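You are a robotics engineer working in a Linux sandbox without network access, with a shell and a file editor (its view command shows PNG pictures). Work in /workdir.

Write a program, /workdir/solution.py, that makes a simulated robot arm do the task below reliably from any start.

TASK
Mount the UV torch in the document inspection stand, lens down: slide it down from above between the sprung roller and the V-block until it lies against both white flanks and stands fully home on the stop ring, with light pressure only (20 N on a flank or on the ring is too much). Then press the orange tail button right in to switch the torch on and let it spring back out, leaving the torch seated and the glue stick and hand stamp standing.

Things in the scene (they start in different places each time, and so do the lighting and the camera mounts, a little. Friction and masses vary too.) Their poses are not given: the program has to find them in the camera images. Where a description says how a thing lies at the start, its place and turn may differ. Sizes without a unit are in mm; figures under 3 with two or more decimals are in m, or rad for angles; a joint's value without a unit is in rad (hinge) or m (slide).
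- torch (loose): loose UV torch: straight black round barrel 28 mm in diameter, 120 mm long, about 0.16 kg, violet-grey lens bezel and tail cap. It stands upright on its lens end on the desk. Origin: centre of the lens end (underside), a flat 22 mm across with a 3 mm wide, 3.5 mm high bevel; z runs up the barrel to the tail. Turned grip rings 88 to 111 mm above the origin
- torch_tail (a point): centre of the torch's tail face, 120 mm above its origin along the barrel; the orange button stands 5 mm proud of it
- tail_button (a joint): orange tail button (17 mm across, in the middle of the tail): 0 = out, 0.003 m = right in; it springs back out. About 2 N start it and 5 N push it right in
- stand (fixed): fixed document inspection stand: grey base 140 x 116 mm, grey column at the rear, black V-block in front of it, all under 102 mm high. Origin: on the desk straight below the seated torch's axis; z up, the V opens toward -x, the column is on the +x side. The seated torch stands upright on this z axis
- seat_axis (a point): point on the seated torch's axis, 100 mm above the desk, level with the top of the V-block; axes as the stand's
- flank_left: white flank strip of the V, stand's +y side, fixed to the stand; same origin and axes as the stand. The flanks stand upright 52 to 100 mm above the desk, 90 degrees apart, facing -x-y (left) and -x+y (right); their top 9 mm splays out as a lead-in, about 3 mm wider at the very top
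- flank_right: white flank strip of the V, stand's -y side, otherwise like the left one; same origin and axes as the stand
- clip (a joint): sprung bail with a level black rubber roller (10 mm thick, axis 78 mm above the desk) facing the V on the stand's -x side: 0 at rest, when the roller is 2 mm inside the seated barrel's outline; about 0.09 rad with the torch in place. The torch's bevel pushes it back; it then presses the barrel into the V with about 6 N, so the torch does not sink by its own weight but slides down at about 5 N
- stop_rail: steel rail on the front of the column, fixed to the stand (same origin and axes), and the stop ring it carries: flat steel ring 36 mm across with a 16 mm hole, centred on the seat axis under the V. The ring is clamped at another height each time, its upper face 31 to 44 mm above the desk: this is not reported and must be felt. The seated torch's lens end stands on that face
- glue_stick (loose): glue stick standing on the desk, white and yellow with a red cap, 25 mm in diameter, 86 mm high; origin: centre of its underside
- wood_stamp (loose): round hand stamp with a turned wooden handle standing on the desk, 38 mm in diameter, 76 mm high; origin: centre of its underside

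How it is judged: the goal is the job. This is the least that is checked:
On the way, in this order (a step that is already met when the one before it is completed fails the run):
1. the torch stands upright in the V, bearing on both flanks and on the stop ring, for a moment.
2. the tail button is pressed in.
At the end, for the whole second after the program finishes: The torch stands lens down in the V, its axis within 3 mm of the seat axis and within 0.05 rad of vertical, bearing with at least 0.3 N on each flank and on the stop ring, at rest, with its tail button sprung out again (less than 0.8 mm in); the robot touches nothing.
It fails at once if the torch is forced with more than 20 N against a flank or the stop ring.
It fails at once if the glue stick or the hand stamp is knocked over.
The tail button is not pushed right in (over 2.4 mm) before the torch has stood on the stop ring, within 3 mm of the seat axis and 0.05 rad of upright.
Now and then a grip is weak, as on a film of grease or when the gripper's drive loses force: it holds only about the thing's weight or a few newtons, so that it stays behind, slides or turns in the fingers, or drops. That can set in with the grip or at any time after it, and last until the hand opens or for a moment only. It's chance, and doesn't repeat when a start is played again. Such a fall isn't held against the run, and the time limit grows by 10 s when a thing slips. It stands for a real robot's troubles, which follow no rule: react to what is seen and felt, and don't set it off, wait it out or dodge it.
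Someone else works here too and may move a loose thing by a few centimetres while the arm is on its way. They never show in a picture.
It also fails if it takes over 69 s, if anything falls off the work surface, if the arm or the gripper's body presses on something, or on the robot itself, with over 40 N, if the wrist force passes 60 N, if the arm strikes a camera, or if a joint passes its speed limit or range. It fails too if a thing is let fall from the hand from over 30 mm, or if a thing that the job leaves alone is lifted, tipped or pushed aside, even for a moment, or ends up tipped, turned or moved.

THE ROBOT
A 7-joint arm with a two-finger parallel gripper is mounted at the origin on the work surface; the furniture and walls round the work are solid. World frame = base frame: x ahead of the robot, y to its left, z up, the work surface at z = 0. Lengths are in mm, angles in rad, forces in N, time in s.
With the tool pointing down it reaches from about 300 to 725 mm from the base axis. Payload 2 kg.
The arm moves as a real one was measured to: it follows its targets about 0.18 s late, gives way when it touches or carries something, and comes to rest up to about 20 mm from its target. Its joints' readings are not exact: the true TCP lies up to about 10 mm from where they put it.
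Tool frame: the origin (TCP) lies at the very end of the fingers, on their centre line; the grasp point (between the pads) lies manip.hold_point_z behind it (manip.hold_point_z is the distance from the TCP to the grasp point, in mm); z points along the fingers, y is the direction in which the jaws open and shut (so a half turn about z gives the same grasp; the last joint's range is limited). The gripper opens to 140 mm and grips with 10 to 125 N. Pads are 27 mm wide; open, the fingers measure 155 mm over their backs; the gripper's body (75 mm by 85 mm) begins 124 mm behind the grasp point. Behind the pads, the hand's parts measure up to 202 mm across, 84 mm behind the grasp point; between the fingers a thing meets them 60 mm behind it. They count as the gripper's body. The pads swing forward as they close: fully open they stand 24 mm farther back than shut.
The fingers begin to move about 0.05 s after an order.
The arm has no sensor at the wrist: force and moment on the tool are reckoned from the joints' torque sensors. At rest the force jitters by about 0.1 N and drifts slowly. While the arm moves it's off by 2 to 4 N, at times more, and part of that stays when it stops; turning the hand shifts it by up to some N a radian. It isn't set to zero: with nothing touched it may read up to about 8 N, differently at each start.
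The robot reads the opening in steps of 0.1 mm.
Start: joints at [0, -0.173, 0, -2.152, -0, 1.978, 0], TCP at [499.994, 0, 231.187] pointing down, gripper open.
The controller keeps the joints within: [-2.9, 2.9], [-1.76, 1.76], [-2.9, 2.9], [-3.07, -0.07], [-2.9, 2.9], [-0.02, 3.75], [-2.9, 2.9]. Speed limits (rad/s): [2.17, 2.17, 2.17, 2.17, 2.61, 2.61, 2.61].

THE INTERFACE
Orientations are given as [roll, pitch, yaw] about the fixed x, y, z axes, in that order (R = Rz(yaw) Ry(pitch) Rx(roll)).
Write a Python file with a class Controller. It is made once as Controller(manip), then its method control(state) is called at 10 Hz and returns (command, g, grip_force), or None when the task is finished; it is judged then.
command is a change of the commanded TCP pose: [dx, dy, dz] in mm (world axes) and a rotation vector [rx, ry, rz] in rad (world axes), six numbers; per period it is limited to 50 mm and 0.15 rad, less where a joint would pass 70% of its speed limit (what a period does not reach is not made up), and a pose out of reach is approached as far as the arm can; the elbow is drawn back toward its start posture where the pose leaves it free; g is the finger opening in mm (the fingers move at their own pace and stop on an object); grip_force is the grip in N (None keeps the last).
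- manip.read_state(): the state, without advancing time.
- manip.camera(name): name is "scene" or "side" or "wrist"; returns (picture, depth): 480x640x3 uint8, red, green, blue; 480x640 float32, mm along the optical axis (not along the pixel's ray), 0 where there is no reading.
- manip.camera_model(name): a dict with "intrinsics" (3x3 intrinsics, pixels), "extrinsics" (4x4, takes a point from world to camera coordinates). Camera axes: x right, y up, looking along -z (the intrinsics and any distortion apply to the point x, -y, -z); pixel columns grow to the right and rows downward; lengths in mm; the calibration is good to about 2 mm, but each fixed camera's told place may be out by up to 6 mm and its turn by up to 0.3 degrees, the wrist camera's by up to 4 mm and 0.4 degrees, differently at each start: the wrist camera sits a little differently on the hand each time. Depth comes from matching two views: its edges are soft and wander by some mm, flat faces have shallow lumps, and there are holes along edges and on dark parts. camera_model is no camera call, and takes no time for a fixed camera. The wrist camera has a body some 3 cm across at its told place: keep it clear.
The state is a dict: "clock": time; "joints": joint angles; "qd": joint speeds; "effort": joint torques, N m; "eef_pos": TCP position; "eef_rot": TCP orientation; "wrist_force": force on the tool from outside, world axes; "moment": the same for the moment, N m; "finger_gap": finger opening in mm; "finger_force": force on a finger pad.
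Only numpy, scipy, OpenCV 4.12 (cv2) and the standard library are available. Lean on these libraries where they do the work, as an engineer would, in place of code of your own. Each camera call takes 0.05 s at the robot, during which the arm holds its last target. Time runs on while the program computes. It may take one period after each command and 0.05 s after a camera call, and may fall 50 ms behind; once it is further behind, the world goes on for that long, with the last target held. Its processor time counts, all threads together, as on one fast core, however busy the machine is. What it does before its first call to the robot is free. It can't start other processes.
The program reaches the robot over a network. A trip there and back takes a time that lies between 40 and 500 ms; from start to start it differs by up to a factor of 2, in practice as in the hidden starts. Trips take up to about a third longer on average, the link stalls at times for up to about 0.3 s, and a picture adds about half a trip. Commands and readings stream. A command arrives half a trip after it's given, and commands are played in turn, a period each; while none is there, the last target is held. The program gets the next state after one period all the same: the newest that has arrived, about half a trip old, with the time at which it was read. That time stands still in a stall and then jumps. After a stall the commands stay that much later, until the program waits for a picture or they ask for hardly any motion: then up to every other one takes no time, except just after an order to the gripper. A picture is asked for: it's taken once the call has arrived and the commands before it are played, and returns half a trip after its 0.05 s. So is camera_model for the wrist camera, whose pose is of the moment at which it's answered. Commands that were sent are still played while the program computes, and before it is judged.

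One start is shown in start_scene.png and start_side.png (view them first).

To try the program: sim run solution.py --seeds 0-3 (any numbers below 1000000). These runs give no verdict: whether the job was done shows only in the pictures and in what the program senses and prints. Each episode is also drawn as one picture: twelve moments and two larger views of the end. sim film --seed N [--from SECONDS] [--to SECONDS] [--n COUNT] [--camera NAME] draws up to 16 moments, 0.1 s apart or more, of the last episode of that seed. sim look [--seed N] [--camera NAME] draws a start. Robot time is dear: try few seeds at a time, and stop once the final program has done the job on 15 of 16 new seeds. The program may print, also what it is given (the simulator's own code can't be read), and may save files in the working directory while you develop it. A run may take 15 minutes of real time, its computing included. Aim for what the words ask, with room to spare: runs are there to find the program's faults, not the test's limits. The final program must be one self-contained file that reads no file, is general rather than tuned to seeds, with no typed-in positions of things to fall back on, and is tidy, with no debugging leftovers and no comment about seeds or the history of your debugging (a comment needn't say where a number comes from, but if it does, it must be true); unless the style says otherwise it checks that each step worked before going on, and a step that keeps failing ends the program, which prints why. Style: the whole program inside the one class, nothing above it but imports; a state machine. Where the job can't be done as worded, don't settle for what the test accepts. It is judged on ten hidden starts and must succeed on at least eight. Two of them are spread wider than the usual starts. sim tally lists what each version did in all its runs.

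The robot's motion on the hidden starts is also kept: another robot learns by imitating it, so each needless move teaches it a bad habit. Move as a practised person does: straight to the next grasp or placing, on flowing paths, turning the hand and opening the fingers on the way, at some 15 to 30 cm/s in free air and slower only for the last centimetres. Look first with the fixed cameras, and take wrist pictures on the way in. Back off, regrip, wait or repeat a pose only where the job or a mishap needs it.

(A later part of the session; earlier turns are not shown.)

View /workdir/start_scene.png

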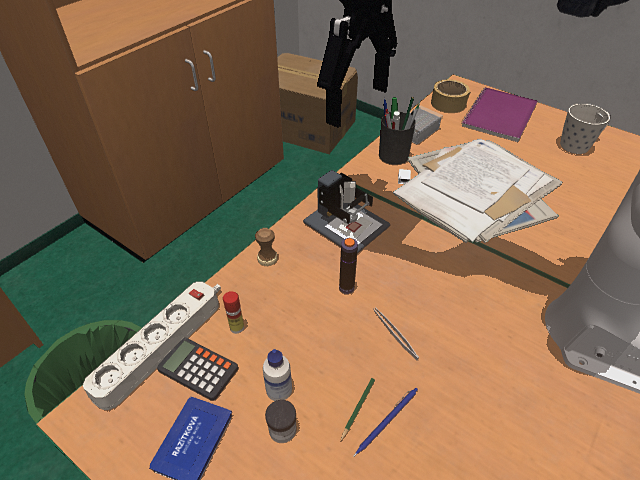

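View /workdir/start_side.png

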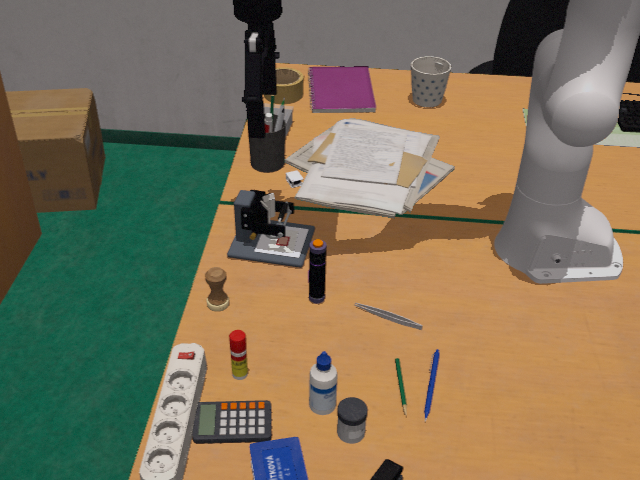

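```bash
cd /workdir; cp solution.py v1.py; python3 - <<'E'
s=open('solution.py').read()
def between(a,b): return s[s.index(a):s.index(b)]
head='''from collections import deque
from itertools import product
from types import SimpleNamespace

import cv2
import numpy as np
from scipy.optimize import least_squares
from scipy.spatial.transform import Rotation


class Controller:
    """Seats the UV torch in the inspection stand and presses its tail button.

    A state machine. Each state is a generator that yields once per control period and
    returns the name of the next state:

        survey > reach > grasp > carry > align > insert > seat > release > press > done
        torch slid in the fingers:  regrip > grasp
        torch lost:                 search > reach, or search > pick_up > stand_up > search

    Poses are the arm's own readings, turned and lifted so that the desk, as the wrist camera
    sees it, is the plane z = 0. Units: mm, rad, N, s.
    """

    PERIOD = 0.1
    UP = np.array([0.0, 0.0, 1.0])
    MAX_VISITS = 7

    # The arm: modified DH rows (a, d, sine of the twist), and a model of how it follows targets.
    DH = ((0, 333, 0), (0, 0, -1), (0, 316, 1), (82.5, 0, 1), (-82.5, 384, -1), (0, 0, 1), (88, 0, 1))
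    FLANGE, TOOL = 107.0, 350.87
    HOME = np.array([0, -0.173, 0, -2.152, 0, 1.978, 0])
    JOINT_LOW = np.array([-2.9, -1.76, -2.9, -3.07, -2.9, -0.02, -2.9])
    JOINT_HIGH = np.array([2.9, 1.76, 2.9, -0.07, 2.9, 3.75, 2.9])
    JOINT_STIFFNESS = np.diag([40.0, 30, 50, 25, 35, 25, 10])
    FLANGE_STIFFNESS = np.diag([340.0, 340, 340, 16, 16, 16])
    FRICTION_TORQUE = np.array([0.65, 0.92, 0.65, 0.97, 0.78, 0.83, 0.41])
    SAG_TORQUE = np.array([0, -1.35, 0, 0.8, 0, 0.06, 0])
    LAG = 0.38

    # The torch; heights are measured from its lens end.
    RADIUS, BUTTON_TOP, WEIGHT = 14.0, 125.0, 1.6
    GRIP_HEIGHT, GRIP_FORCE = 82.0, 50.0
    REACH_OPENING, RELEASE_OPENING = 70.0, 46.0

    # Downward forces: the most that is spent on passing the roller, on the ring, on the button.
    ROLLER_FORCE, RING_FORCE, BUTTON_FORCE = 14.0, 8.5, 8.5

    # The stand in its own frame, and boxes (x, y and z range) that approximate its shape.
    STAND_TOP, RING_LOW, RING_HIGH = 102.0, 31.0, 44.0
'''+between("    STAND_BOXES =","    def __init__").replace("# Its edges in a picture: ends, height, direction in which the channel rises, channel.","# Its edges in a picture: two ends, height (None: the base's outline), rising direction, channel.")+'''    def __init__(self, manip):
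        self.manip = manip
        self.stand_distance = self._stand_distance_grid()
        self.state = self.pos = self.rot = self.force = None
        self.tilt, self.desk_height = Rotation.identity(), 0.0
        self.mount = None

        position, matrix, _ = self._kinematics(self.HOME, self.TOOL)
        self.sent_pos, self.sent_rot = position, Rotation.from_matrix(matrix)
        self.goal_pos, self.goal_rot = self.sent_pos, self.sent_rot
        self.history = deque([(0.0, self.goal_pos, self.goal_rot)], maxlen=8)
        self.stride, self.friction_side, self.trim = np.zeros(6), np.zeros(7), np.zeros(7)
        self.touching = False
        self.payload = 0.0
        self.opening = 140.0

        self.first_views = {}       # each fixed camera's first picture
        self.obstacles = None       # points on the things that stand on the desk
        self.stand = None           # x, y, yaw
        self.button = None          # top of the button of the upright torch
        self.parking = None         # where the torch last stood on the desk
        self.lying = None           # lens end and axis of the fallen torch
        self.held = None            # lens end and axis of the torch in the tool frame
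        self.free_force = 0.0       # vertical force reading with nothing touched
        self.machine = self._run()

    def control(self, state):
        self._sense(state)
        if not next(self.machine, False):
            return None
        return self._servo(), self.opening, self.GRIP_FORCE

    # ------------------------------------------------------------------ states

    def _run(self):
        states = {"survey": self._survey, "reach": self._reach, "grasp": self._grasp, "carry": self._carry,
                  "align": self._align, "insert": self._insert, "seat": self._seat, "release": self._release,
                  "press": self._press, "regrip": self._regrip, "search": self._search,
                  "pick_up": self._pick_up, "stand_up": self._stand_up}
        visits = dict.fromkeys(states, 0)
        name = "survey"
        while name in states:
            visits[name] += 1
            if visits[name] > self.MAX_VISITS:
                name = self._report(f"giving up: the step '{name}' keeps failing", "failed")
            else:
                self._say(name)
                name = yield from states[name]()
        self._say(name)

    def _say(self, text):
        print(f"{self.state['clock']:5.1f} s  {text}")

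    def _report(self, text, next_state):
        self._say(text)
        return next_state

    def _survey(self):
        """Find stand and torch with a fixed camera; the stand ties its picture to the wrist camera's."""
        for name in ("scene", "side"):
            view = self.first_views[name] = self._fixed_view(name)
            self.stand, self.button = self._find_stand(view), self._find_upright_torch(view)
            if self.stand is not None and self.button is not None:
                break
        else:
            yield True
            return self._report("the stand or the torch does not show", "survey")
        wrist, coarse = self._calibrate_wrist(), self.stand
        stand, misfit = self._fit_stand_shape(wrist, coarse, 20, 0.12)
        if misfit < 2.2:
            self.stand = stand
            self._refine_stand(wrist)
        shift = np.r_[self.stand[:2] - coarse[:2], 0]
        self.button = self.button + shift
        self.obstacles = self._things(view) + shift
        self._relax()
        return "reach"

    def _reach(self):
        """Swing to a point over the torch and look at it on the way in."""
        self.opening = self.REACH_OPENING
        above = self.button + 30 * self.UP
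        corner = np.r_[above[:2], np.clip(self.goal_pos[2], above[2], above[2] + 45)]
        route = [corner, above]
        if self.goal_pos[2] < above[2] - 10:
            route.insert(0, np.r_[self.goal_pos[:2], above[2]])
        yield from self._move(route, self._clear_grasp_rotation(), final=50)
        view = self._wrist_view()
        button = self._find_button(view, self.button, 90)
        if button is None:
            return self._report("the torch is not where it was", "search")
        self.button = button
        self._note_obstacles(view)
        return "grasp"

    def _grasp(self):
        """Lower the open fingers round the barrel, check their place, and close them."""
        grip = self.button - (self.BUTTON_TOP - self.GRIP_HEIGHT) * self.UP
        rotation = self.goal_rot if self._in_stand(self.button) else self._clear_grasp_rotation()
        free = self.force[2]
        if np.linalg.norm((grip - self.goal_pos)[:2]) > 12 or (rotation * self.goal_rot.inv()).magnitude() > 0.1:
            yield from self._move([np.r_[grip[:2], self.goal_pos[2]]], rotation, speed=150)
        corner = np.r_[grip[:2], (grip[2] + 2 * self.goal_pos[2]) / 3]
        if (yield from self._move([corner, grip], speed=160, until=lambda: self.force[2] - free > 10)):
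            return self._report("the fingers met something", "search")
        yield from self._settle(25.0)
        button = self._find_button(self._wrist_view(), self.button, 70)
        if button is None:
            return self._report("the torch is not between the fingers", "search")
        moved, self.button = np.linalg.norm(button - self.button), button
        if moved > 5:
            return self._report("the torch has moved", "grasp" if moved < 15 else "reach")
        yield from self._settle(4.0)
        if not (yield from self._close()):
            return self._report("the fingers closed on no torch", "search")
        self._hold(button - self.BUTTON_TOP * self.UP, self.UP)
        if self._in_stand(button):
            return "insert"
        self.parking = button[:2]
        return "carry"

    def _carry(self):
        """Lift the torch clear of everything and bring it over the V."""
        self.payload = self.WEIGHT
        over = self._hand_for_lens(np.r_[self._entry(), self.STAND_TOP + 38])
        route = [np.r_[self.goal_pos[:2], over[2]], over, over - 10 * self.UP]
        if (yield from self._move(route, radius=45, until=self._dropped)):
            return self._report("the torch slipped out of the fingers", "search")
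        return "align"

    def _align(self):
        """See the stand and the torch in the hand in one picture."""
        yield from self._settle(18.0)
        view = self._wrist_view()
        if self._dropped():
            return self._report("the torch slipped out of the fingers", "search")
        if not self._refine_stand(view):
            self._say("the stand's edges do not show: keeping its earlier place")
        if not self._see_held(view):
            yield True
            return self._report("the torch does not show in the hand", "align")
        return "insert"

    def _insert(self):
        """Slide the torch down the V and past the roller, and check that it went with the hand."""
        axis = self.goal_rot.apply(self.held.axis)
        rotation = Rotation.align_vectors(self.UP, axis)[0] * self.goal_rot
        mouth = self._hand_for_lens(np.r_[self._entry(), self.STAND_TOP + 4], rotation)
        off_line = np.linalg.norm((mouth - self.goal_pos)[:2]) > 4 or axis[2] < np.cos(0.04)
        self.free_force = self.force[2]
        if off_line and self._lens_height() > 90:
            yield from self._move([np.r_[mouth[:2], max(mouth[2], self.goal_pos[2])]], rotation, speed=80)
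            yield from self._settle(2.5)
        elif self.goal_pos[2] < mouth[2]:
            rotation = self.goal_rot

        def trouble():
            return self._dropped() or self._push() > self.ROLLER_FORCE

        stopped = False
        if self.goal_pos[2] > mouth[2]:
            stopped = yield from self._move([mouth, mouth - 16 * self.UP], rotation, speed=70, final=45, until=trouble)
        self.touching = True
        depth = min(self._lens_height(self.goal_pos) - (self.RING_HIGH + 8), self.goal_pos[2] - self.STAND_TOP - 12)
        if not stopped and depth > 1:
            yield from self._move([self.goal_pos - depth * self.UP], speed=45, initial=45, final=25, until=trouble)
        before = self.held.lens
        seen = self._see_held(self._wrist_view())
        if self._dropped():
            return self._report("the torch slipped out of the fingers", "search")
        if seen and np.linalg.norm(self.held.lens - before) > 6:
            return self._report("the torch slid in the fingers", "regrip")
        return "seat"

    def _seat(self):
        """Feel for the stop ring."""
        floor = max(self.pos[2] - self._lens_height() + self.RING_LOW - 4, self.STAND_TOP + 6)

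        def force():
            return self.RING_FORCE if self._lens_height() < self.RING_HIGH + 4 else self.ROLLER_FORCE

        stopped = yield from self._feel_down(force, floor, until=self._dropped)
        if self._dropped():
            return self._report("the torch slipped out of the fingers", "search")
        if not stopped:
            return self._report("the torch slid in the fingers", "regrip")
        if self._lens_height() < self.RING_HIGH + 4:
            return self._report(f"the ring is {self._lens_height():.1f} mm above the desk", "release")
        self._relax()
        yield from self._move([self._hand_for_lens(np.r_[self._entry(), self.STAND_TOP + 25])], speed=100)
        return self._report("the torch is stuck above the ring", "align")

    def _release(self):
        """Let go, rise over the button, and check that the torch stands home."""
        lens_height = self._lens_height()
        yield from self._let_go(self.RELEASE_OPENING)
        expected = np.r_[self.stand[:2], lens_height + self.BUTTON_TOP]
        yield from self._move([expected + 8 * self.UP], speed=160)
        button = self._find_button(self._wrist_view(), expected, 60)
        if button is None or not self._in_stand(button):
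            return self._report("the torch is not in the stand", "search")
        self.button = button
        if button[2] - self.BUTTON_TOP > self.RING_HIGH + 3:
            return self._report("the torch is not home", "grasp")
        return "press"

    def _press(self):
        """Push the button in with the shut fingertips, lift off, and check the result."""
        top = self.button
        for _ in range(8):
            if self.pos[2] > top[2] + 2:
                break
            yield True
        self.opening = 0.0
        yield from self._wait(2)
        self.free_force = self.force[2]
        stopped = yield from self._feel_down(lambda: self.BUTTON_FORCE, top[2] - 20)
        travel = top[2] - self.pos[2]
        self._relax()
        yield from self._move([top + 55 * self.UP], speed=160)
        yield from self._settle(20.0)
        button = self._find_button(self._wrist_view(), top, 30)
        if button is None or not self._in_stand(button):
            return self._report("the torch is not in the stand", "search")
        self._say(f"pressed {travel:.1f} mm below the button's top, which is now {button[2] - top[2]:+.1f} mm from where it was")
        if not stopped or travel < 0:
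            self.button = button
            yield from self._move([button + 8 * self.UP], speed=160)
            return self._report("the button did not go in", "press")
        return "done"

    def _regrip(self):
        """Leave the torch in the V and take a fresh grip."""
        lens = self.pos + self.rot.apply(self.held.lens)
        yield from self._let_go(self.RELEASE_OPENING)
        button = self._find_button(self._wrist_view(), lens + self.BUTTON_TOP * self.UP, 50)
        if button is None or not self._in_stand(button):
            return self._report("the torch is not in the stand", "search")
        self.button = button
        return "grasp"

    def _search(self):
        """Look for the torch from above; if it does not show, move to where a fixed camera has it."""
        self.touching, self.payload, self.held = False, 0.0, None
        self.opening = max(self.opening, self.RELEASE_OPENING)
        lookout = np.r_[self.goal_pos[:2], 235]
        yield from self._move([np.r_[self.goal_pos[:2], max(self.goal_pos[2], 200)], lookout], self._upright_hand())
        self.opening = 110.0
        yield from self._settle(8.0)
        last = None
        for _ in range(8):
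            view = self._wrist_view()
            self._note_obstacles(view)
            button = self._find_button(view, self.pos, 600)
            if button is not None and button[2] > self.BUTTON_TOP - 6:
                self.button = button
                return "reach"
            self.lying = self._find_lying_torch(view)
            if self.lying is None:
                break
            if last is not None and np.linalg.norm(self.lying.lens - last.lens) < 3:
                return "pick_up"
            last = self.lying
            yield True
        place = self._find_torch_from_afar()
        if place is not None:
            place = place * np.clip(np.hypot(*place), 350, 680) / np.hypot(*place)
            yield from self._move([np.r_[place, lookout[2]]])
        return "search"

    def _pick_up(self):
        """Take the fallen torch with a leaning hand, so that it can be turned upright."""
        plan = self._plan_pick_up()
        if plan is None:
            return self._report("giving up: the fallen torch cannot be gripped where it lies", "failed")
        self.opening = self.RELEASE_OPENING + 6
        back = -plan.rotation.apply(self.UP)
        poised = plan.position + 50 * back
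        yield from self._move([np.r_[poised[:2], 190], poised], plan.rotation, radius=40)
        yield from self._settle(2.5)
        view = self._wrist_view()
        self.desk_height += self.pos[2] - view.hand_pos[2]
        lying, position = self._find_lying_torch(view), plan.position
        if lying is not None:
            shift = lying.lens - self.lying.lens + (lying.axis - self.lying.axis) * plan.along
            if np.linalg.norm(shift) > 20 or lying.axis @ self.lying.axis < 0.97:
                return self._report("the torch has moved", "search")
            self.lying, position = lying, position + shift * [1, 1, 0]
        free = self.force[2]
        yield from self._move([position + 30 * back, position], speed=80, until=lambda: self.force[2] - free > 8)
        yield from self._settle(2.0)
        if not (yield from self._close()):
            return self._report("the fingers closed on no torch", "search")
        self._hold(self.lying.lens, self.lying.axis)
        return "stand_up"

    def _stand_up(self):
        """Turn the torch lens down, stand it on a free spot, and back off it."""
        self.payload = self.WEIGHT
        plan = self._plan_stand_up(self.state["joints"], self.goal_pos, self.goal_rot, self.held)
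        if plan is None:
            return self._report("giving up: there is no place to stand the torch up", "failed")
        over = np.r_[plan.position[:2], 215]
        lost = (yield from self._move([np.r_[self.goal_pos[:2], 170]], final=100, until=self._dropped)) or (
            yield from self._move([over], plan.rotation, initial=100, until=self._dropped))
        if lost:
            return self._report("the torch slipped out of the fingers", "search")
        yield from self._settle(5.0)
        self._see_held(self._wrist_view())
        rotation = Rotation.align_vectors(self.UP, self.goal_rot.apply(self.held.axis))[0] * self.goal_rot
        landing = self._hand_for_lens(np.r_[plan.spot, 0], rotation)
        if (yield from self._move([np.r_[landing[:2], landing[2] + 90], landing + 8 * self.UP], rotation,
                                  speed=180, until=self._dropped)):
            return self._report("the torch slipped out of the fingers", "search")
        yield from self._settle(3.0)
        self.free_force = self.force[2]
        yield from self._feel_down(lambda: 4.0, landing[2] - 12)
        yield from self._let_go(self.REACH_OPENING)
        clear = self.goal_pos - 55 * self.goal_rot.apply(self.UP)
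        yield from self._move([clear, np.r_[clear[:2], 190]], speed=180, radius=25)
        self.button = np.r_[plan.spot, self.BUTTON_TOP]
        return "reach"

    # ------------------------------------------------------------------ the torch in the hand

    def _hold(self, lens, axis):
        self.held = SimpleNamespace(lens=self.rot.inv().apply(lens - self.pos) * [1, 0, 1],
                                    axis=self.rot.inv().apply(axis) * [1, 0, 1])

    def _hand_for_lens(self, lens, rotation=None):
        """Where the hand must be for the held torch's lens end to be at `lens`."""
        return lens - (self.goal_rot if rotation is None else rotation).apply(self.held.lens)

    def _lens_height(self, position=None):
        return (self.pos if position is None else position)[2] + self.rot.apply(self.held.lens)[2]

    def _entry(self):
        """The line down which the torch goes: a little deeper in the V than the seat axis."""
        return self.stand[:2] + 1.0 * np.array([np.cos(self.stand[2]), np.sin(self.stand[2])])

    def _in_stand(self, button):
        return np.linalg.norm(button[:2] - self.stand[:2]) < 15 and button[2] > self.BUTTON_TOP + self.RING_LOW - 6

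    def _dropped(self):
        return self.state["finger_gap"] < 1.5 * self.RADIUS

    def _push(self):
        return self.force[2] - self.free_force

    def _close(self):
        """Close the fingers. True if they stop on something as thick as the barrel."""
        self.opening = 0.0
        for _ in range(15):
            gap = self.state["finger_gap"]
            yield True
            resting = abs(self.state["finger_gap"] - gap) < 0.5 and self.state["finger_force"] > 0.2
            if gap < 2 * self.RADIUS + 4 and resting or self.state["finger_force"] > 0.5 * self.GRIP_FORCE:
                break
        return abs(self.state["finger_gap"] - 2 * self.RADIUS) < 6

    def _let_go(self, opening):
        """Take the load off the fingers, then open them."""
        self._relax()
        self.payload = 0.0
        yield from self._wait(2)
        self.opening = opening
        for _ in range(10):
            yield True
            if self.state["finger_gap"] > 2 * self.RADIUS:
                break

    # ------------------------------------------------------------------ planning

    @staticmethod
    def _pointing_down(yaw):
        return Rotation.from_euler("xyz", [np.pi, 0, yaw])

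    def _upright_hand(self):
        """The hand pointing down, turned as it is now."""
        return Rotation.align_vectors(-self.UP, self.goal_rot.apply(self.UP))[0] * self.goal_rot

    @staticmethod
    def _things(view):
        points = view.points[(view.points[:, 2] > 8) & (view.points[:, 2] < 135)]
        return points[np.hypot(*points[:, :2].T) > 200]

    def _note_obstacles(self, view):
        """Replace the obstacle points that this wrist picture sees past with its own."""
        pixels, depths = self._project(view, self.obstacles)
        inside = np.all((pixels > 0) & (pixels < [639, 479]), axis=1) & (depths > 0)
        columns, rows = np.where(inside[:, None], pixels, 0).astype(int).T
        seen = inside & (view.depth[rows, columns] > depths - 12)
        self.obstacles = np.vstack([self.obstacles[~seen], self._things(view)[::3]])

    def _obstacles_besides(self, lens, axis):
        """The obstacle points that do not belong to a torch with this pose."""
        relative = self.obstacles - lens
        along = np.clip(relative @ axis, 0, self.BUTTON_TOP)
        return self.obstacles[np.linalg.norm(relative - along[:, None] * axis, axis=1) > self.RADIUS + 12]

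    @staticmethod
    def _clearance(points, position, rotation, opening):
        """The room between the hand and the points, a few stray ones aside."""
        points = points[np.abs(points[:, :2] - position[:2]).max(axis=1) < 260]
        local = (points - position) @ rotation.as_matrix()
        local[:, 1] = np.abs(local[:, 1])
        half = opening / 2
        room = np.full(len(local), 100.0)
        for low, high in (((-14, half, -65), (14, half + 12, -3)), ((-20, 0, -145), (20, half + 38, -65)),
                          ((-44, 0, -250), (44, 44, -143)), ((-92, 0, -245), (-44, 36, -203))):
            room = np.minimum(room, np.linalg.norm(local - np.clip(local, low, high), axis=1))
        return np.sort(room)[4] if len(room) > 4 else 100.0

    def _clear_grasp_rotation(self):
        """The least turn of the hand that keeps the open fingers clear of the torch's neighbours."""
        lens = self.button - self.BUTTON_TOP * self.UP
        points = self._obstacles_besides(lens, self.UP)
        points = points[points[:, 2] > 55]
        yaw = np.clip(self._upright_hand().as_euler("xyz")[2], -1.3, 1.3)
        best_room, best = -1.0, None
        for turn in (0, 0.3, -0.3, 0.6, -0.6, 0.9, -0.9, 1.3, -1.3):
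            rotation = self._pointing_down(yaw + turn)
            room = self._clearance(points, lens + self.GRIP_HEIGHT * self.UP, rotation, self.REACH_OPENING)
            if room > 8 or self._in_stand(self.button):
                return rotation
            if room > best_room:
                best_room, best = room, rotation
        return best

    def _joints_after(self, joints, position, rotation):
        """The joint angles after a straight move to the pose, or None if the arm cannot make it."""
        start, matrix, _ = self._kinematics(joints, self.TOOL)
        first = Rotation.from_matrix(matrix)
        stride = self._difference(position, rotation, start, first)
        steps = int(max(np.linalg.norm(stride[:3]) / 50, np.linalg.norm(stride[3:]) / 0.2)) + 1
        for share in np.r_[np.arange(1, steps + 1) / steps, 1, 1]:
            here, matrix, jacobian = self._kinematics(joints, self.TOOL)
            error = self._difference(start + share * stride[:3], Rotation.from_rotvec(share * stride[3:]) * first,
                                     here, Rotation.from_matrix(matrix))
            change = np.linalg.pinv(jacobian) @ error
            joints = joints + change
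            if (np.abs(change).max() > 0.5 or joints[3] > -0.75
                    or np.any(joints < self.JOINT_LOW + 0.2) or np.any(joints > self.JOINT_HIGH - 0.2)):
                return None
        return joints

    def _plan_pick_up(self):
        """A grip on the fallen torch that is free, within reach, and lets it be stood up."""
        lens, axis = self.lying.lens, self.lying.axis
        points = self._obstacles_besides(lens, axis)
        across = np.cross(self.UP, axis) / np.linalg.norm(axis[:2])
        options = []
        for lean, along, side in product((0.75, 0.55, 0.35, 0.95), (80, 65, 98), (1, -1)):
            forward = Rotation.from_rotvec(lean * across).apply(-self.UP)
            rotation = Rotation.from_matrix(np.column_stack([np.cross(side * across, forward), side * across, forward]))
            centre = lens + along * axis
            position = centre + forward * (10.5 - 13.5 * np.sin(lean)) / np.cos(lean)
            room = min(self._clearance(points, position + offset, rotation, self.RELEASE_OPENING + 6)
                       for offset in (0, -50 * forward))
            turn = (rotation * self.goal_rot.inv()).magnitude()
            cost = turn + 3 * abs(lean - 0.75) + abs(along - 80) / 40 + max(0, 12 - room) / 2
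            if room > 2:
                options.append(SimpleNamespace(cost=cost, position=position, rotation=rotation, along=along))
        for option in sorted(options, key=lambda option: option.cost):
            joints = self._joints_after(self.state["joints"], option.position, option.rotation)
            into_hand = option.rotation.inv()
            held = SimpleNamespace(lens=into_hand.apply(lens - option.position), axis=into_hand.apply(axis))
            if joints is not None and self._plan_stand_up(joints, option.position, option.rotation, held) is not None:
                return option
        return None

    def _plan_stand_up(self, joints, position, rotation, held):
        """A free spot near the torch's old place, and a hand pose that stands it there."""
        points = self._obstacles_besides(self.lying.lens, self.lying.axis)
        upright = Rotation.align_vectors(self.UP, rotation.apply(held.axis))[0] * rotation
        joints = self._joints_after(joints, np.r_[position[:2], 170], rotation)
        if joints is None:
            return None
        spots = self.stand[:2] + (self.parking - self.stand[:2]) * 0.9 + np.array(
            list(product((0, -50, 50, -100, -150), (0, -50, 50))), float)
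        spots = [spot for spot in spots if np.sum(np.linalg.norm(points[:, :2] - spot, axis=1) < 45) < 5
                 and 330 < np.hypot(*spot) < max(np.hypot(*self.parking), 450)]
        for turn, spot in product((0, 0.5, -0.5, 1.0, -1.0, 1.5, -1.5, 2.0, -2.0), spots[:4] or [self.parking]):
            turned = Rotation.from_rotvec(turn * self.UP) * upright
            landing = np.r_[spot, 0] - turned.apply(held.lens)
            over = self._joints_after(joints, np.r_[landing[:2], 215], turned)
            if (over is not None and self._clearance(points, landing, turned, self.REACH_OPENING) > 12
                    and self._joints_after(over, landing, turned) is not None):
                return SimpleNamespace(spot=spot, position=landing, rotation=turned)
        return None

    # ------------------------------------------------------------------ motion

'''
motion=between("    def _sense(self","    @staticmethod\n    def _pointing_down")+between("    def _kinematics(self","    def _servo(self)")+'''    def _servo(self):
        """The command that brings the soft, sticky arm to the goal pose.

        The target is set ahead of the goal by what the arm's springs need to carry its sag and
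        its load, and to overcome each joint's friction on the side to which that joint must turn.
        """
        joints, clock = self.state["joints"], self.state["clock"]
        jacobian = self._kinematics(joints, self.TOOL)[2]
        inverse = np.linalg.pinv(jacobian)
        flange = self._kinematics(joints, self.FLANGE)[2]
        flange[:3] /= 1000
        stiffness = self.JOINT_STIFFNESS + flange.T @ self.FLANGE_STIFFNESS @ flange

        stride = self._difference(self.goal_pos, self.goal_rot, *self.history[-1][1:])
        self.history.append((clock, self.goal_pos, self.goal_rot))
        joint_stride = inverse @ stride
        self.friction_side += joint_stride / 0.002
        if not self.touching:
            due = min(self.history, key=lambda entry: abs(entry[0] - (clock - self.LAG)))
            error = self._difference(*due[1:], self.pos, self.rot)
            travel = self._difference(self.goal_pos, self.goal_rot, *self.history[0][1:])
            for part, slack in ((slice(0, 3), 2.0), (slice(3, 6), 0.03)):
                error[part] -= travel[part] * (travel[part] @ error[part]) / (travel[part] @ travel[part] + slack ** 2)
            joint_error = inverse @ error
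            self.friction_side += 0.7 * np.tanh(joint_error / 0.004)
            self.trim = np.clip((self.trim + 0.035 * stiffness @ joint_error) * np.exp(-np.abs(joint_stride) / 0.15),
                                -2 * self.FRICTION_TORQUE, 2 * self.FRICTION_TORQUE)
        self.friction_side = np.clip(self.friction_side, -1, 1)

        torque = (self.SAG_TORQUE + self.FRICTION_TORQUE * self.friction_side + self.trim
                  + self.payload * jacobian[2] / 1000)
        spurt = np.clip(stride - self.stride, -6, 6) * [1, 1, 1, 0, 0, 0]
        lead = jacobian @ np.linalg.solve(stiffness, torque) + 0.3 * stride + spurt
        self.stride = stride
        position = self.goal_pos + self.desk_height * self.UP + lead[:3]
        rotation = Rotation.from_rotvec(lead[3:]) * self.tilt.inv() * self.goal_rot
        command = self._difference(position, rotation, self.sent_pos, self.sent_rot)
        command /= max(1.0, np.linalg.norm(command[:3]) / 40, np.linalg.norm(command[3:]) / 0.14,
                       np.abs(inverse @ command).max() / 0.125)
        self.sent_pos, self.sent_rot = self.sent_pos + command[:3], Rotation.from_rotvec(command[3:]) * self.sent_rot
        return command

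'''+between("    @staticmethod\n    def _difference","    def _settle(self")+'''    def _feel_down(self, force, floor, until=None):
        """Lower the hand until it stands still against `force()`. False if it reaches `floor` instead."""
        self.touching = True
        heights = deque(maxlen=3)
        for _ in range(80):
            if not heights or self.state["clock"] > heights[-1][0]:
                heights.append((self.state["clock"], self.pos[2], self._push() >= force()))
            if len(heights) == 3 and all(entry[2] for entry in heights) and heights[0][1] - heights[2][1] < 0.4:
                return True
            if self.pos[2] < floor or (until is not None and until()):
                break
            speed = np.clip(5.0 * (force() + 1.0 - self._push()), -10, 24)
            self.goal_pos = self.goal_pos - speed * self.PERIOD * self.UP
            yield True
        return False

    def _relax(self):
        """Make the hand's present place the goal, which takes the push off whatever it touches."""
        self.goal_pos = self.pos
        self.history = deque([(self.state["clock"], self.goal_pos, self.goal_rot)], maxlen=8)
        self.stride, self.friction_side = np.zeros(6), np.zeros(7)
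        self.touching = False

    def _settle(self, tolerance):
        for _ in range(10):
            if np.linalg.norm(self.goal_pos - self.pos) < tolerance:
                return
            yield True

    @staticmethod
    def _wait(ticks):
        for _ in range(ticks):
            yield True

'''
pics=between("    # ------------------------------------------------------------------ pictures","    def _find_upright_torch")
pics=pics.replace("        share = 0.75\n","        share = 0.6\n").replace("""        if self.mount is not None:
            return self._wrist_view()
""","").replace("misfit < 3.0","misfit < 3.4")
pics=''.join(l for l in pics.splitlines(True) if 'self.dbg' not in l)
tail='''    def _find_upright_torch(self, view):
        """The top of the button in a fixed camera's picture: an orange patch on a dark, tall barrel."""
        brightness = view.image.max(axis=2)
        best_darkness, best = 0.5, None
        for pixel, size, _ in self._orange_patches(view):
            ray = self._rays(view, pixel)
            depth = (self.BUTTON_TOP - 2 - view.origin[2]) / ray[2]
            top = view.origin + depth * ray + 2 * self.UP
            if not (9 < size * depth / view.focal < 25 and 250 < np.hypot(*top[:2]) < 780):
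                continue
            barrel = top - np.outer(np.linspace(35, 100, 12), self.UP)
            darkness = np.mean(self._sample(brightness, self._project(view, barrel[None])[0]) < 90)
            near = view.points[np.linalg.norm(view.points[:, :2] - top[:2], axis=1) < 28]
            if darkness > best_darkness and np.sum(np.abs(near[:, 2] - 85) < 45) > 8:
                best_darkness, best = darkness, top
        return best

    def _find_torch_from_afar(self):
        """Roughly where the lost torch is: upright, or a dark shape low down that was not there at first."""
        for name, first in self.first_views.items():
            view = self._fixed_view(name)
            button = self._find_upright_torch(view)
            if button is not None:
                return button[:2]
            high = np.zeros(view.depth.shape, np.uint8)
            high[tuple(view.pixels[view.points[:, 2] > 110].T[::-1])] = 1
            new = ((view.image.max(axis=2) < 60) & (first.image.max(axis=2) > 80)
                   & (cv2.dilate(high, np.ones((21, 21), np.uint8)) == 0))
            count, _, stats, centres = cv2.connectedComponentsWithStats(
                cv2.morphologyEx(new.astype(np.uint8), cv2.MORPH_OPEN, np.ones((4, 4), np.uint8)))
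            if count > 1:
                ray = self._rays(view, centres[1 + np.argmax(stats[1:, cv2.CC_STAT_AREA])])
                return (view.origin + ray * (self.RADIUS - view.origin[2]) / ray[2])[:2]
        return None

    def _find_button(self, view, near, reach):
        """The top of the button in a wrist picture, if it lies high up and within `reach` of `near`."""
        for pixel, size, indices in self._orange_patches(view):
            depths = view.depth[indices]
            if np.count_nonzero(depths) < 20:
                continue
            depth = np.median(depths[depths > 0])
            top = view.origin + (depth + 2.0) * self._rays(view, pixel) + 2.0 * self.UP
            if 14 < size * depth / view.focal < 22 and top[2] > 100 and np.linalg.norm(top - near) < reach:
                return top
        return None

    def _see_held(self, view):
        """Measure the torch in the hand from its button and the side of its barrel. False if it does not show."""
        expected = self.held.lens + self.BUTTON_TOP * self.held.axis
        button = self._find_button(view, view.hand_pos + view.hand_rot.apply(expected), 60)
        if button is None:
            return False
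        into_hand = view.hand_rot.inv()
        top = into_hand.apply(button - view.hand_pos)
        x, y, z = (into_hand.apply(view.points[np.abs(view.points - button).max(axis=1) < 125] - button)).T
        x, y, z = (value[np.abs(y) < 9] for value in (x, y, z))
        angles = np.arctan2(self.held.axis[0], self.held.axis[2]) + np.arange(-0.8, 0.8, 0.004)[:, None]
        along = -(x * np.sin(angles) + z * np.cos(angles))
        radius = np.hypot(x * np.cos(angles) - z * np.sin(angles), y)
        support = np.sum(np.exp(-(radius - self.RADIUS) ** 2 / 2) * (along > 45) * (along < 118), axis=1)
        angle = angles[np.argmax(support), 0]
        axis = np.array([np.sin(angle), 0, np.cos(angle)]) if support.max() > 30 else self.held.axis
        self.held = SimpleNamespace(lens=top - self.BUTTON_TOP * axis, axis=axis)
        return True

    def _find_lying_torch(self, view):
        """Lens end and axis of the fallen torch in a wrist picture, or None."""
        colours = view.colours
        torch_coloured = (colours.max(axis=1) < 70) | ((colours[:, 2] > colours[:, 1] + 12) & (colours[:, 0] > colours[:, 1] + 4))
        points = view.points[torch_coloured & (view.points[:, 2] > 17) & (view.points[:, 2] < 50)]
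        points = points[np.linalg.norm(points - view.hand_pos, axis=1) < 500]
        best_support, best = 60, None
        for pixel, size, indices in self._orange_patches(view):
            depths = view.depth[indices]
            if np.count_nonzero(depths) < 5:
                continue
            depth = np.median(depths[depths > 0])
            button = view.origin + depth * self._rays(view, pixel)
            near = points[np.linalg.norm(points - button, axis=1) < 135]
            if not (9 < size * depth / view.focal < 23 and 4 < button[2] < 55) or len(near) < best_support:
                continue
            support, lying = self._fit_barrel(near, button)
            if support > best_support:
                best_support, best = support, lying
        return best

    def _fit_barrel(self, points, button):
        """Fit a lying barrel that ends at `button`. Returns the number of points on it and its pose."""
        headings = np.arange(-np.pi, np.pi, 0.05)[:, None]
        dx, dy = (points[:, :2] - button[:2]).T
        ahead, aside = dx * np.cos(headings) + dy * np.sin(headings), dy * np.cos(headings) - dx * np.sin(headings)
        strips = (np.abs(aside) < 12) & (ahead > 8)
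        best = np.argmax(strips.sum(axis=1))
        strip = points[strips[best]]
        if len(strip) < 30:
            return 0, None
        heading = headings[best, 0]
        toward_lens = np.array([np.cos(heading), np.sin(heading), 0])
        sideways = np.cross(self.UP, toward_lens)

        def line(x):
            tail = np.r_[button[:2], x[0]] + x[1] * sideways
            lens = np.r_[button[:2], x[2]] + x[3] * sideways + (self.BUTTON_TOP - 3) * toward_lens
            return lens, (tail - lens) / np.linalg.norm(tail - lens)

        def residuals(x):
            lens, axis = line(x)
            return np.linalg.norm(np.cross(strip - lens, axis), axis=1) - self.RADIUS

        height = np.median(strip[:, 2]) - self.RADIUS + 2
        fit = least_squares(residuals, [height, 0, height, 0], loss="soft_l1", max_nfev=15)
        lens, axis = line(fit.x)
        along = (strip[np.abs(fit.fun) < 2.0] - lens) @ axis
        covered = np.count_nonzero(np.histogram(along, 12, (0, 120))[0] >= 3)
        if covered < 8 or len(along) < 0.6 * len(strip):
            return 0, None
        return len(along), SimpleNamespace(lens=lens, axis=axis)
'''
pics=pics.replace("""        pixels = 2 * np.column_stack([columns, rows])
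""","""        pixels = view.pixels = 2 * np.column_stack([columns, rows])
""")
open('solution.py','w').write(head+motion+pics+tail)
E
./mk.sh; sim run dev.py --seeds 1-4; python3 show.py 1
```

```text
seed 1: ran (13.67 s, 0.08 s of it while the program computed)
  peaks (forces smoothed over 0.04 s; joint_speed as a share of its limit): {'wrist_N': 9.91, 'joint_speed': 0.24}
  printed:
      0.0 s  survey
      0.5 s  reach
      2.6 s  grasp
      3.9 s  carry
      5.8 s  align
      6.0 s  insert
      7.8 s  seat
      9.0 s  the ring is 36.1 mm above the desk
      9.0 s  release
     10.2 s  press
     12.3 s  pressed 0.6 mm below the button's top, which is now +0.7 mm from where it was
     12.3 s  done
    saved 1
seed 2: ran (15.48 s, 0.06 s of it while the program computed)
  peaks (forces smoothed over 0.04 s; joint_speed as a share of its limit): {'wrist_N': 11.98, 'joint_speed': 0.33}; upsets: ['torch was moved 19 mm at 2.1 s']
  printed:
      0.0 s  survey
      0.5 s  reach
      2.4 s  grasp
      4.4 s  carry
      6.8 s  align
      7.3 s  insert
      9.0 s  seat
     10.5 s  the ring is 38.5 mm above the desk
     10.5 s  release
     11.9 s  press
     14.1 s  pressed 1.9 mm below the button's top, which is now +0.8 mm from where it was
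     14.1 s  done
    saved 4
seed 3: ran (14.5 s, 0.07 s of it while the program computed)
  peaks (forces smoothed over 0.04 s; joint_speed as a share of its limit): {'wrist_N': 12.81, 'joint_speed': 0.25}; upsets: ['torch was moved 25 mm at 1.2 s']
  printed:
      0.0 s  survey
      0.6 s  reach
      1.8 s  grasp
      3.7 s  carry
      5.5 s  align
      5.8 s  insert
      7.6 s  seat
      9.4 s  the ring is 30.9 mm above the desk
      9.4 s  release
     10.6 s  press
     13.2 s  pressed 2.9 mm below the button's top, which is now +0.5 mm from where it was
     13.2 s  done
    saved 3
seed 4: ran (13.52 s, 0.07 s of it while the program computed)
  peaks (forces smoothed over 0.04 s; joint_speed as a share of its limit): {'wrist_N': 9.35, 'joint_speed': 0.22}
  printed:
      0.0 s  survey
      0.4 s  reach
      2.1 s  grasp
      3.3 s  carry
      5.4 s  align
      5.8 s  insert
      7.5 s  seat
      8.9 s  the ring is 36.9 mm above the desk
      8.9 s  release
     10.0 s  press
     12.2 s  pressed 3.6 mm below the button's top, which is now +1.1 mm from where it was
     12.2 s  done
    saved 2
seed 1 drawn, picture: /workdir/pics/film_10_1.png
seed 2 drawn, picture: /workdir/pics/film_10_2.png
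seed 3 drawn, picture: /workdir/pics/film_10_3.png
seed 4 drawn, picture: /workdir/pics/film_10_4.png
4 run
 0.48 reach   [ 499.8    0.0  228.5] e [   1.0   -3.0    0.3] r [   1.4    2.1    0.0] F [  -0.1   -3.0   -0.9] 140.0  0.0 0.13
 0.58 reach   [ 499.8   -0.0  228.5] e [   3.8  -11.8    1.1] r [   1.4    2.1    0.0] F [  -0.2   -3.0   -0.9] 140.0  0.0 
 0.68 reach   [ 499.8    0.0  228.5] e [   8.6  -26.5    2.4] r [   1.4    2.1    0.0] F [  -0.0   -3.0   -1.3] 130.1  0.0 
 0.78 reach   [ 500.7    1.7  227.9] e [  16.1  -45.4    3.6] r [   1.3    1.6    0.1] F [   0.2   -3.7   -1.7] 105.1  0.0 
 0.88 reach   [ 499.5   11.0  226.3] e [  22.8  -60.2    4.2] r [   1.1    0.7    0.1] F [   0.3   -3.1   -1.3]  78.1  0.0 
 0.98 reach   [ 495.1   26.1  225.0] e [  26.1  -69.3    5.0] r [   0.7    0.5    0.2] F [   0.3   -3.4    0.1]  70.0  0.0 
 1.08 reach   [ 489.1   45.7  224.0] e [  28.0  -73.7    6.1] r [   0.3    0.2    0.4] F [   0.9   -3.7   -0.1]  70.0  0.0 
 1.18 reach   [ 481.9   68.8  222.7] e [  28.6  -74.7    7.0] r [   0.0    0.0    0.5] F [   0.3   -1.9   -0.3]  70.0  0.0 
 1.28 reach   [ 474.0   92.3  221.2] e [  28.5  -75.4    7.7] r [  -0.2   -0.1    0.7] F [   0.7   -2.3   -0.1]  70.0  0.0 
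 1.38 reach   [ 465.8  115.0  219.4] e [  28.1  -76.8    8.1] r [  -0.3   -0.3    0.8] F [   0.9   -2.3    0.3]  70.0  0.0 
 1.47 reach   [ 459.1  133.3  217.8] e [  29.2  -82.5    8.6] r [  -0.3   -0.3    0.8] F [   0.6   -3.0   -1.3]  70.0  0.0 
 1.58 reach   [ 449.6  159.7  215.4] e [  27.5  -80.3    8.4] r [  -0.3   -0.5    0.8] F [   0.8   -2.4   -1.5]  70.0  0.0 
 1.68 reach   [ 440.9  182.8  213.6] e [  26.1  -79.9    8.6] r [  -0.3   -0.7    0.7] F [   0.4   -3.0   -1.6]  70.0  0.0 
 1.78 reach   [ 431.5  205.8  212.6] e [  22.7  -75.2   10.8] r [  -0.4   -1.1    0.7] F [  -0.2   -2.6   -0.9]  70.0  0.0 
 1.88 reach   [ 422.4  228.5  210.8] e [  18.5  -67.7   15.0] r [  -0.4   -1.5    0.7] F [   0.7   -2.4    0.6]  70.0  0.0 
 1.98 reach   [ 414.2  250.3  207.6] e [  13.9  -57.0   20.2] r [  -0.4   -1.7    0.7] F [  -0.1   -2.3   -0.0]  70.0  0.0 
 2.08 reach   [ 408.6  270.4  205.1] e [  10.7  -44.4   29.0] r [  -0.1   -1.5    0.8] F [  -0.3   -1.8   -1.7]  70.0  0.0 
 2.18 reach   [ 404.6  287.3  200.4] e [   7.8  -31.0   37.2] r [   0.4   -1.3    0.6] F [  -0.6   -2.4   -1.0]  70.0  0.0 
 2.27 reach   [ 400.6  299.8  192.6] e [   4.0  -19.0   37.6] r [   0.9   -0.9    0.5] F [   0.2   -1.8    0.0]  70.0  0.0 
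 2.58 grasp   [ 396.6  315.7  159.0] e [  -0.1   -3.6    7.2] r [  -1.9   -0.2    0.6] F [   0.0   -1.3   -1.7]  70.0  0.0 
 2.67 grasp   [ 396.2  316.3  153.4] e [  -0.7   -3.9   11.2] r [  -2.2    0.1    0.7] F [   0.1   -1.8   -1.7]  70.0  0.0 
 2.77 grasp   [ 396.5  316.2  152.2] e [  -0.6   -5.1   25.5] r [  -2.2    0.2    0.7] F [  -0.7   -1.8   -1.4]  70.0  0.0 
 2.88 grasp   [ 398.4  317.4  152.5] e [   1.2   -4.6   42.5] r [  -1.8   -0.3    0.6] F [  -0.1   -1.7   -0.0]  70.0  0.0 
 2.98 grasp   [ 400.4  319.9  148.1] e [   3.1   -2.3   53.6] r [  -0.8   -1.2    0.7] F [  -0.4   -2.2    1.6]  70.0  0.0 
 3.08 grasp   [ 399.8  321.7  134.9] e [   2.4   -0.6   50.0] r [  -0.2   -1.5    0.7] F [  -0.5   -1.9    1.0]  70.0  0.0 
 3.17 grasp   [ 398.1  322.0  117.8] e [   0.8   -0.4   36.1] r [  -0.1   -1.3    0.7] F [   0.5   -2.5    0.1]  70.0  0.0 
 3.46 grasp   [ 396.3  321.3   84.1] e [  -1.0   -1.0    2.5] r [  -0.6    0.1    0.5] F [  -0.0   -2.1   -0.2]  70.0  0.0 
 3.56 grasp   [ 396.6  321.0   82.1] e [  -0.7   -1.3    0.5] r [  -0.6    0.3    0.4] F [   1.5   -0.9   -1.5]  70.0  0.0 
 3.66 grasp   [ 396.8  321.1   82.2] e [  -0.5   -1.2    0.5] r [  -0.6    0.2    0.4] F [   1.2   -1.1   -1.3]  60.1  0.0 
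 3.75 grasp   [ 397.2  321.6   82.3] e [  -0.1   -0.8    0.7] r [  -0.5    0.1    0.4] F [   1.2   -0.7   -2.1]  37.3  0.0 
 3.86 carry   [ 398.3  322.2   82.7] e [   1.0   -0.2   -2.1] r [  -0.3   -0.2    0.4] F [  -0.1   -1.1    0.0]  26.1 49.1 
 3.96 carry   [ 398.4  322.2   82.7] e [   1.1   -0.2  -11.3] r [  -0.2   -0.2    0.3] F [  -0.3   -1.3    1.0]  26.1 49.2 
 4.06 carry   [ 398.5  322.1   82.7] e [   1.1   -0.2  -26.7] r [  -0.2   -0.1    0.2] F [  -0.3   -1.1    0.2]  26.1 49.2 
 4.16 carry   [ 398.4  322.2   83.4] e [   1.1   -0.1  -47.5] r [  -0.0   -0.1   -0.1] F [   0.2   -0.6   -4.4]  26.1 48.8 
 4.24 carry   [ 397.9  321.6   87.2] e [   0.6   -0.8  -68.9] r [  -0.2    0.2   -0.2] F [  -0.0   -1.9   -5.1]  26.1 48.8 
 4.36 carry   [ 398.8  321.9  101.2] e [   1.4   -0.4  -76.8] r [  -0.5    0.5   -0.2] F [  -0.6   -1.5   -5.6]  26.1 48.8 
 4.46 carry   [ 400.1  322.5  120.3] e [   1.7    2.0  -74.2] r [  -0.6    0.6   -0.2] F [   0.6   -3.0   -3.4]  26.1 48.8 
 4.55 carry   [ 401.0  322.9  142.1] e [  -0.4    7.4  -65.0] r [  -0.7    0.5   -0.2] F [   0.9   -0.7   -3.0]  26.1 48.8 
 4.64 carry   [ 401.6  323.3  164.5] e [  -4.7   16.2  -51.4] r [  -0.6    0.1   -0.2] F [   0.6   -2.6   -1.0]  26.1 48.8 
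 4.75 carry   [ 402.2  322.0  186.2] e [ -10.9   26.3  -34.7] r [  -0.3   -0.5   -0.2] F [   0.3   -1.0   -0.9]  26.1 48.7 
 4.85 carry   [ 404.1  316.6  200.8] e [ -17.6   35.4  -21.4] r [  -0.2   -0.7   -0.2] F [   0.4   -2.7   -0.4]  26.1 48.7 
 4.96 carry   [ 408.6  307.6  212.2] e [ -24.4   45.5  -10.0] r [  -0.1   -0.7   -0.2] F [   0.0   -2.7   -2.7]  26.1 48.7 
 5.06 carry   [ 414.1  297.8  219.0] e [ -31.9   57.4   -3.2] r [   0.0   -0.6   -0.1] F [  -0.7   -1.0   -1.8]  26.1 48.7 
 5.16 carry   [ 420.4  286.0  221.9] e [ -38.5   67.4   -0.3] r [   0.3   -0.4   -0.0] F [  -0.8   -0.5   -0.4]  26.1 48.8 
 5.26 carry   [ 429.1  270.5  222.8] e [ -42.7   73.6    0.6] r [   0.5   -0.1    0.1] F [  -0.6   -0.1   -2.7]  26.1 48.8 
 5.35 carry   [ 439.8  252.6  223.0] e [ -42.8   73.8    1.6] r [   0.8    0.0    0.1] F [  -0.2   -2.6   -1.9]  26.1 48.8 
 5.46 carry   [ 453.6  226.9  223.1] e [ -36.5   60.9    4.0] r [   0.4   -0.2    0.1] F [   0.3   -1.9   -2.1]  26.1 48.8 
 5.54 carry   [ 463.0  207.0  223.0] e [ -31.1   47.6    8.0] r [   0.1   -0.3    0.1] F [   1.7   -2.0   -2.7]  26.1 48.8 
 5.66 carry   [ 473.2  182.4  222.8] e [ -21.4   24.0   10.7] r [   0.1   -0.2   -0.1] F [   0.2   -2.4   -2.0]  26.1 48.8 
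 5.76 align   [ 479.6  167.9  221.4] e [ -15.0    9.5    9.2] r [   0.2   -0.2   -0.2] F [   0.5   -3.9   -1.0]  26.1 48.8 
 6.04 insert  [ 489.4  158.2  210.1] e [  -4.9   -0.5    1.4] r [   1.2   -0.2   -0.1] F [  -0.5   -2.5   -2.4]  26.1 48.8 
 6.16 insert  [ 490.7  158.5  210.3] e [  -2.9   -0.9    9.0] r [   1.2   -0.2   -0.1] F [  -0.9   -2.0   -2.6]  26.1 48.8 
 6.25 insert  [ 491.9  158.8  211.5] e [  -1.1   -1.0   17.7] r [   1.3   -0.4   -0.1] F [  -1.1   -1.7   -1.6]  26.1 48.8 
 6.36 insert  [ 492.3  158.2  210.4] e [  -0.2   -2.0   24.1] r [   1.0   -0.4    0.1] F [  -1.9   -2.1   -1.4]  26.1 48.8 
 6.45 insert  [ 493.3  158.8  205.9] e [   1.1   -1.7   27.1] r [   0.6   -0.5    0.4] F [  -0.2   -1.8   -1.0]  26.1 48.8 
 6.56 insert  [ 493.3  160.8  197.7] e [   1.2    0.2   25.9] r [   0.2   -0.3    0.6] F [   1.5   -0.7   -2.3]  26.1 48.8 
 6.66 insert  [ 493.1  162.6  190.3] e [   1.0    2.0   22.7] r [   0.0   -0.2    0.7] F [   0.7   -1.3   -1.2]  26.1 48.8 
 6.76 insert  [ 493.0  163.7  182.9] e [   0.9    3.1   19.7] r [  -0.0   -0.2    0.8] F [   0.2   -3.0   -1.4]  26.1 48.8 
 6.85 insert  [ 492.2  163.1  176.4] e [   0.1    2.5   17.4] r [  -0.3   -0.0    0.8] F [  -0.4   -1.6   -1.9]  26.1 48.9 
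 6.96 insert  [ 490.8  161.4  170.5] e [  -1.3    0.8   15.8] r [  -0.5    0.4    0.7] F [   1.1   -2.0   -1.3]  26.1 48.8 
 7.06 insert  [ 491.2  161.0  166.6] e [  -0.9    0.4   16.2] r [  -0.5    0.2    0.6] F [   1.4   -3.6   -1.5]  26.1 48.8 
 7.16 insert  [ 491.4  160.9  162.3] e [  -0.7    0.3   16.0] r [  -0.4    0.1    0.6] F [  -0.9   -3.9    2.2]  26.1 49.3 
 7.26 insert  [ 492.2  160.5  161.5] e [   0.1   -0.1   19.5] r [  -0.4   -0.1    0.6] F [  -1.5   -4.0    3.4]  26.1 49.3 
 7.35 insert  [ 492.5  160.2  160.9] e [   0.4   -0.5   23.2] r [  -0.4   -0.3    0.5] F [  -2.1   -4.5    5.7]  26.1 49.4 
 7.46 insert  [ 493.1  159.4  159.3] e [   0.9   -1.2   25.5] r [  -0.3   -0.5    0.3] F [  -2.7   -3.7    4.7]  26.1 49.3 
 7.75 seat    [ 492.7  159.8  141.4] e [   0.6   -0.9   10.0] r [  -0.5   -0.5    0.5] F [   1.2   -3.7    1.4]  26.1 48.9 
 7.83 seat    [ 492.8  159.9  137.3] e [   0.7   -0.7    8.3] r [  -0.6   -0.4    0.5] F [   0.3   -3.1    0.5]  26.1 48.9 
 7.95 seat    [ 492.9  160.0  134.9] e [   0.8   -0.7    8.3] r [  -0.7   -0.2    0.6] F [   0.9   -4.0    0.6]  26.1 49.0 
 8.04 seat    [ 492.9  159.9  134.7] e [   0.8   -0.7   10.5] r [  -0.7   -0.2    0.6] F [   0.8   -4.0    0.9]  26.1 49.0 
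 8.15 seat    [ 492.9  159.9  134.2] e [   0.8   -0.7   12.4] r [  -0.6   -0.3    0.6] F [   0.8   -3.4    1.9]  26.1 49.0 
 8.25 seat    [ 492.9  159.9  132.6] e [   0.7   -0.7   13.2] r [  -0.6   -0.4    0.6] F [   0.0   -2.6    1.2]  26.1 49.0 
 8.35 seat    [ 492.8  160.0  130.2] e [   0.7   -0.6   13.2] r [  -0.6   -0.5    0.6] F [  -0.2   -3.9    1.1]  26.1 49.0 
 8.45 seat    [ 492.8  160.0  127.5] e [   0.7   -0.6   13.0] r [  -0.6   -0.5    0.6] F [  -0.3   -2.8    0.2]  26.1 49.0 
 8.55 seat    [ 492.9  160.1  124.9] e [   0.7   -0.6   12.7] r [  -0.6   -0.5    0.6] F [  -0.7   -2.8    1.3]  26.1 49.0 
 8.63 seat    [ 492.9  160.1  122.7] e [   0.8   -0.5   12.9] r [  -0.6   -0.5    0.6] F [  -1.0   -2.2    1.3]  26.1 49.0 
 8.75 seat    [ 492.9  160.1  119.9] e [   0.8   -0.5   12.5] r [  -0.6   -0.5    0.7] F [  -0.6   -2.3    0.8]  26.1 49.0 
 8.85 seat    [ 493.0  160.3  117.8] e [   0.9   -0.3    9.8] r [  -0.6   -0.5    0.7] F [  -2.4   -2.9    8.4]  26.1 49.5 
 8.95 seat    [ 493.1  160.3  117.8] e [   0.9   -0.3    9.8] r [  -0.6   -0.5    0.7] F [  -3.2   -3.1    7.0]  26.1 49.5 
 9.04 release [ 493.0  160.3  117.8] e [   0.0    0.0    0.0] r [  -0.6   -0.5    0.7] F [  -3.2   -3.0    7.4]  26.1 49.5 
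 9.15 release [ 493.0  160.3  117.8] e [   0.0    0.0    0.0] r [  -0.6   -0.5    0.7] F [  -2.9   -3.0    7.0]  26.1 49.5 
 9.24 release [ 493.0  160.2  117.8] e [   0.0   -0.0    0.0] r [  -0.6   -0.5    0.7] F [  -3.0   -2.9    6.8]  26.1 49.5 
 9.35 release [ 493.0  160.2  117.9] e [  -0.1   -0.1    0.1] r [  -0.6   -0.4    0.5] F [  -1.2   -1.8    1.2]  26.1 48.9 
 9.45 release [ 492.8  160.0  117.9] e [  -0.1   -0.2   -2.8] r [  -0.3   -0.2    0.2] F [  -0.6   -2.4    0.1]  36.0  0.0 
 9.55 release [ 493.8  159.5  118.4] e [   1.2   -0.7  -10.9] r [  -0.0   -0.2    0.0] F [  -0.1   -1.8    0.3]  46.0  0.0 
 9.65 release [ 494.8  158.9  118.8] e [   2.9   -1.5  -24.7] r [   0.1   -0.2   -0.1] F [   0.2   -1.8    0.3]  46.0  0.0 
 9.75 release [ 494.9  158.3  120.2] e [   3.7   -2.0  -37.4] r [   0.1    0.1   -0.2] F [  -0.4   -1.4    0.1]  46.0  0.0 
 9.84 release [ 494.7  158.3  124.8] e [   3.8   -2.1  -41.4] r [  -0.1    0.4   -0.2] F [  -0.5   -2.5   -2.0]  46.0  0.0 
 9.95 release [ 494.4  159.3  136.4] e [   3.6   -1.1  -32.6] r [  -0.2    0.7   -0.0] F [   0.4   -3.2   -2.9]  46.0  0.0 
10.23 press   [ 493.2  164.5  167.2] e [   2.4    4.1   -1.9] r [   0.3   -0.3    0.8] F [   0.8   -2.9   -1.3]  46.0  0.0 
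10.34 press   [ 492.4  165.2  169.2] e [   1.7    4.8    0.1] r [   0.3   -0.4    0.9] F [   0.7   -2.7   -1.1]  46.0  0.0 
10.44 press   [ 492.2  165.2  169.1] e [   1.5    4.8    2.4] r [   0.3   -0.4    0.9] F [   1.1   -2.7   -1.2]  31.9  0.0 
10.54 press   [ 491.9  164.7  169.0] e [   1.2    4.3    4.7] r [   0.2   -0.2    0.8] F [   0.9   -2.0   -1.2]   7.0  0.0 
10.64 press   [ 491.8  163.6  168.9] e [   1.1    3.2    7.0] r [   0.2   -0.1    0.6] F [   1.5   -2.1   -1.2]   0.0  0.0 
10.73 press   [ 491.6  162.5  168.0] e [   0.9    2.1    8.5] r [   0.1   -0.1    0.5] F [   1.6   -2.4   -0.7]   0.0  0.0 
10.83 press   [ 491.0  161.6  165.5] e [   0.3    1.2    8.5] r [   0.1   -0.1    0.4] F [   1.7   -2.0   -0.4]   0.0  0.0 
10.94 press   [ 490.5  161.2  162.9] e [  -0.2    0.8    8.3] r [   0.1   -0.0    0.4] F [   1.1   -2.1    0.8]   0.0  1.1 
11.04 press   [ 490.6  161.2  162.2] e [  -0.2    0.8    9.9] r [   0.1   -0.1    0.4] F [   0.7   -2.0    2.1]   0.0  1.5 
11.13 press   [ 490.6  161.3  161.9] e [  -0.2    0.8   12.0] r [   0.1   -0.1    0.4] F [   0.5   -2.1    2.2]   0.0  1.7 
11.23 press   [ 490.6  161.3  161.1] e [  -0.2    0.9   13.6] r [   0.2   -0.2    0.4] F [  -0.1   -3.0    3.4]   0.0  2.1 
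11.34 press   [ 490.7  161.3  160.1] e [  -0.1    0.9   12.8] r [   0.2   -0.4    0.4] F [  -1.5   -3.2    7.9]   0.0  4.5 
11.43 press   [ 490.7  161.3  160.1] e [  -0.0    0.9   13.2] r [   0.2   -0.4    0.4] F [  -0.9   -3.3    7.5]   0.0  4.4 
11.54 press   [ 490.8  161.3  160.1] e [  -0.1    0.1   -3.1] r [   0.2   -0.4    0.4] F [  -1.4   -3.5    8.5]   0.0  4.7 
11.64 press   [ 490.8  161.3  160.1] e [  -0.3    0.3  -12.6] r [   0.2   -0.4    0.4] F [  -1.2   -3.5    8.5]   0.0  4.7 
11.74 press   [ 490.8  161.3  160.1] e [  -0.6    0.7  -27.8] r [   0.2   -0.4    0.4] F [  -1.1   -3.5    8.4]   0.0  4.7 
11.84 press   [ 490.7  161.4  162.2] e [  -0.9    1.1  -40.9] r [   0.2   -0.3    0.4] F [   0.3   -4.7    1.0]   0.0  1.6 
11.93 press   [ 490.8  161.3  169.4] e [  -1.1    1.2  -43.1] r [   0.0    0.1    0.3] F [   0.7   -3.0   -1.9]   0.0  0.0 
12.04 press   [ 491.4  161.2  182.6] e [  -0.5    1.2  -33.0] r [  -0.1    0.4    0.3] F [   0.5   -3.0   -1.4]   0.0  0.0 
12.32 done    [ 493.9  160.5  213.6] e [   2.0    0.5   -2.1] r [   0.3   -0.5   -0.1] F [   0.1   -3.0    0.4]   0.0  0.0
```

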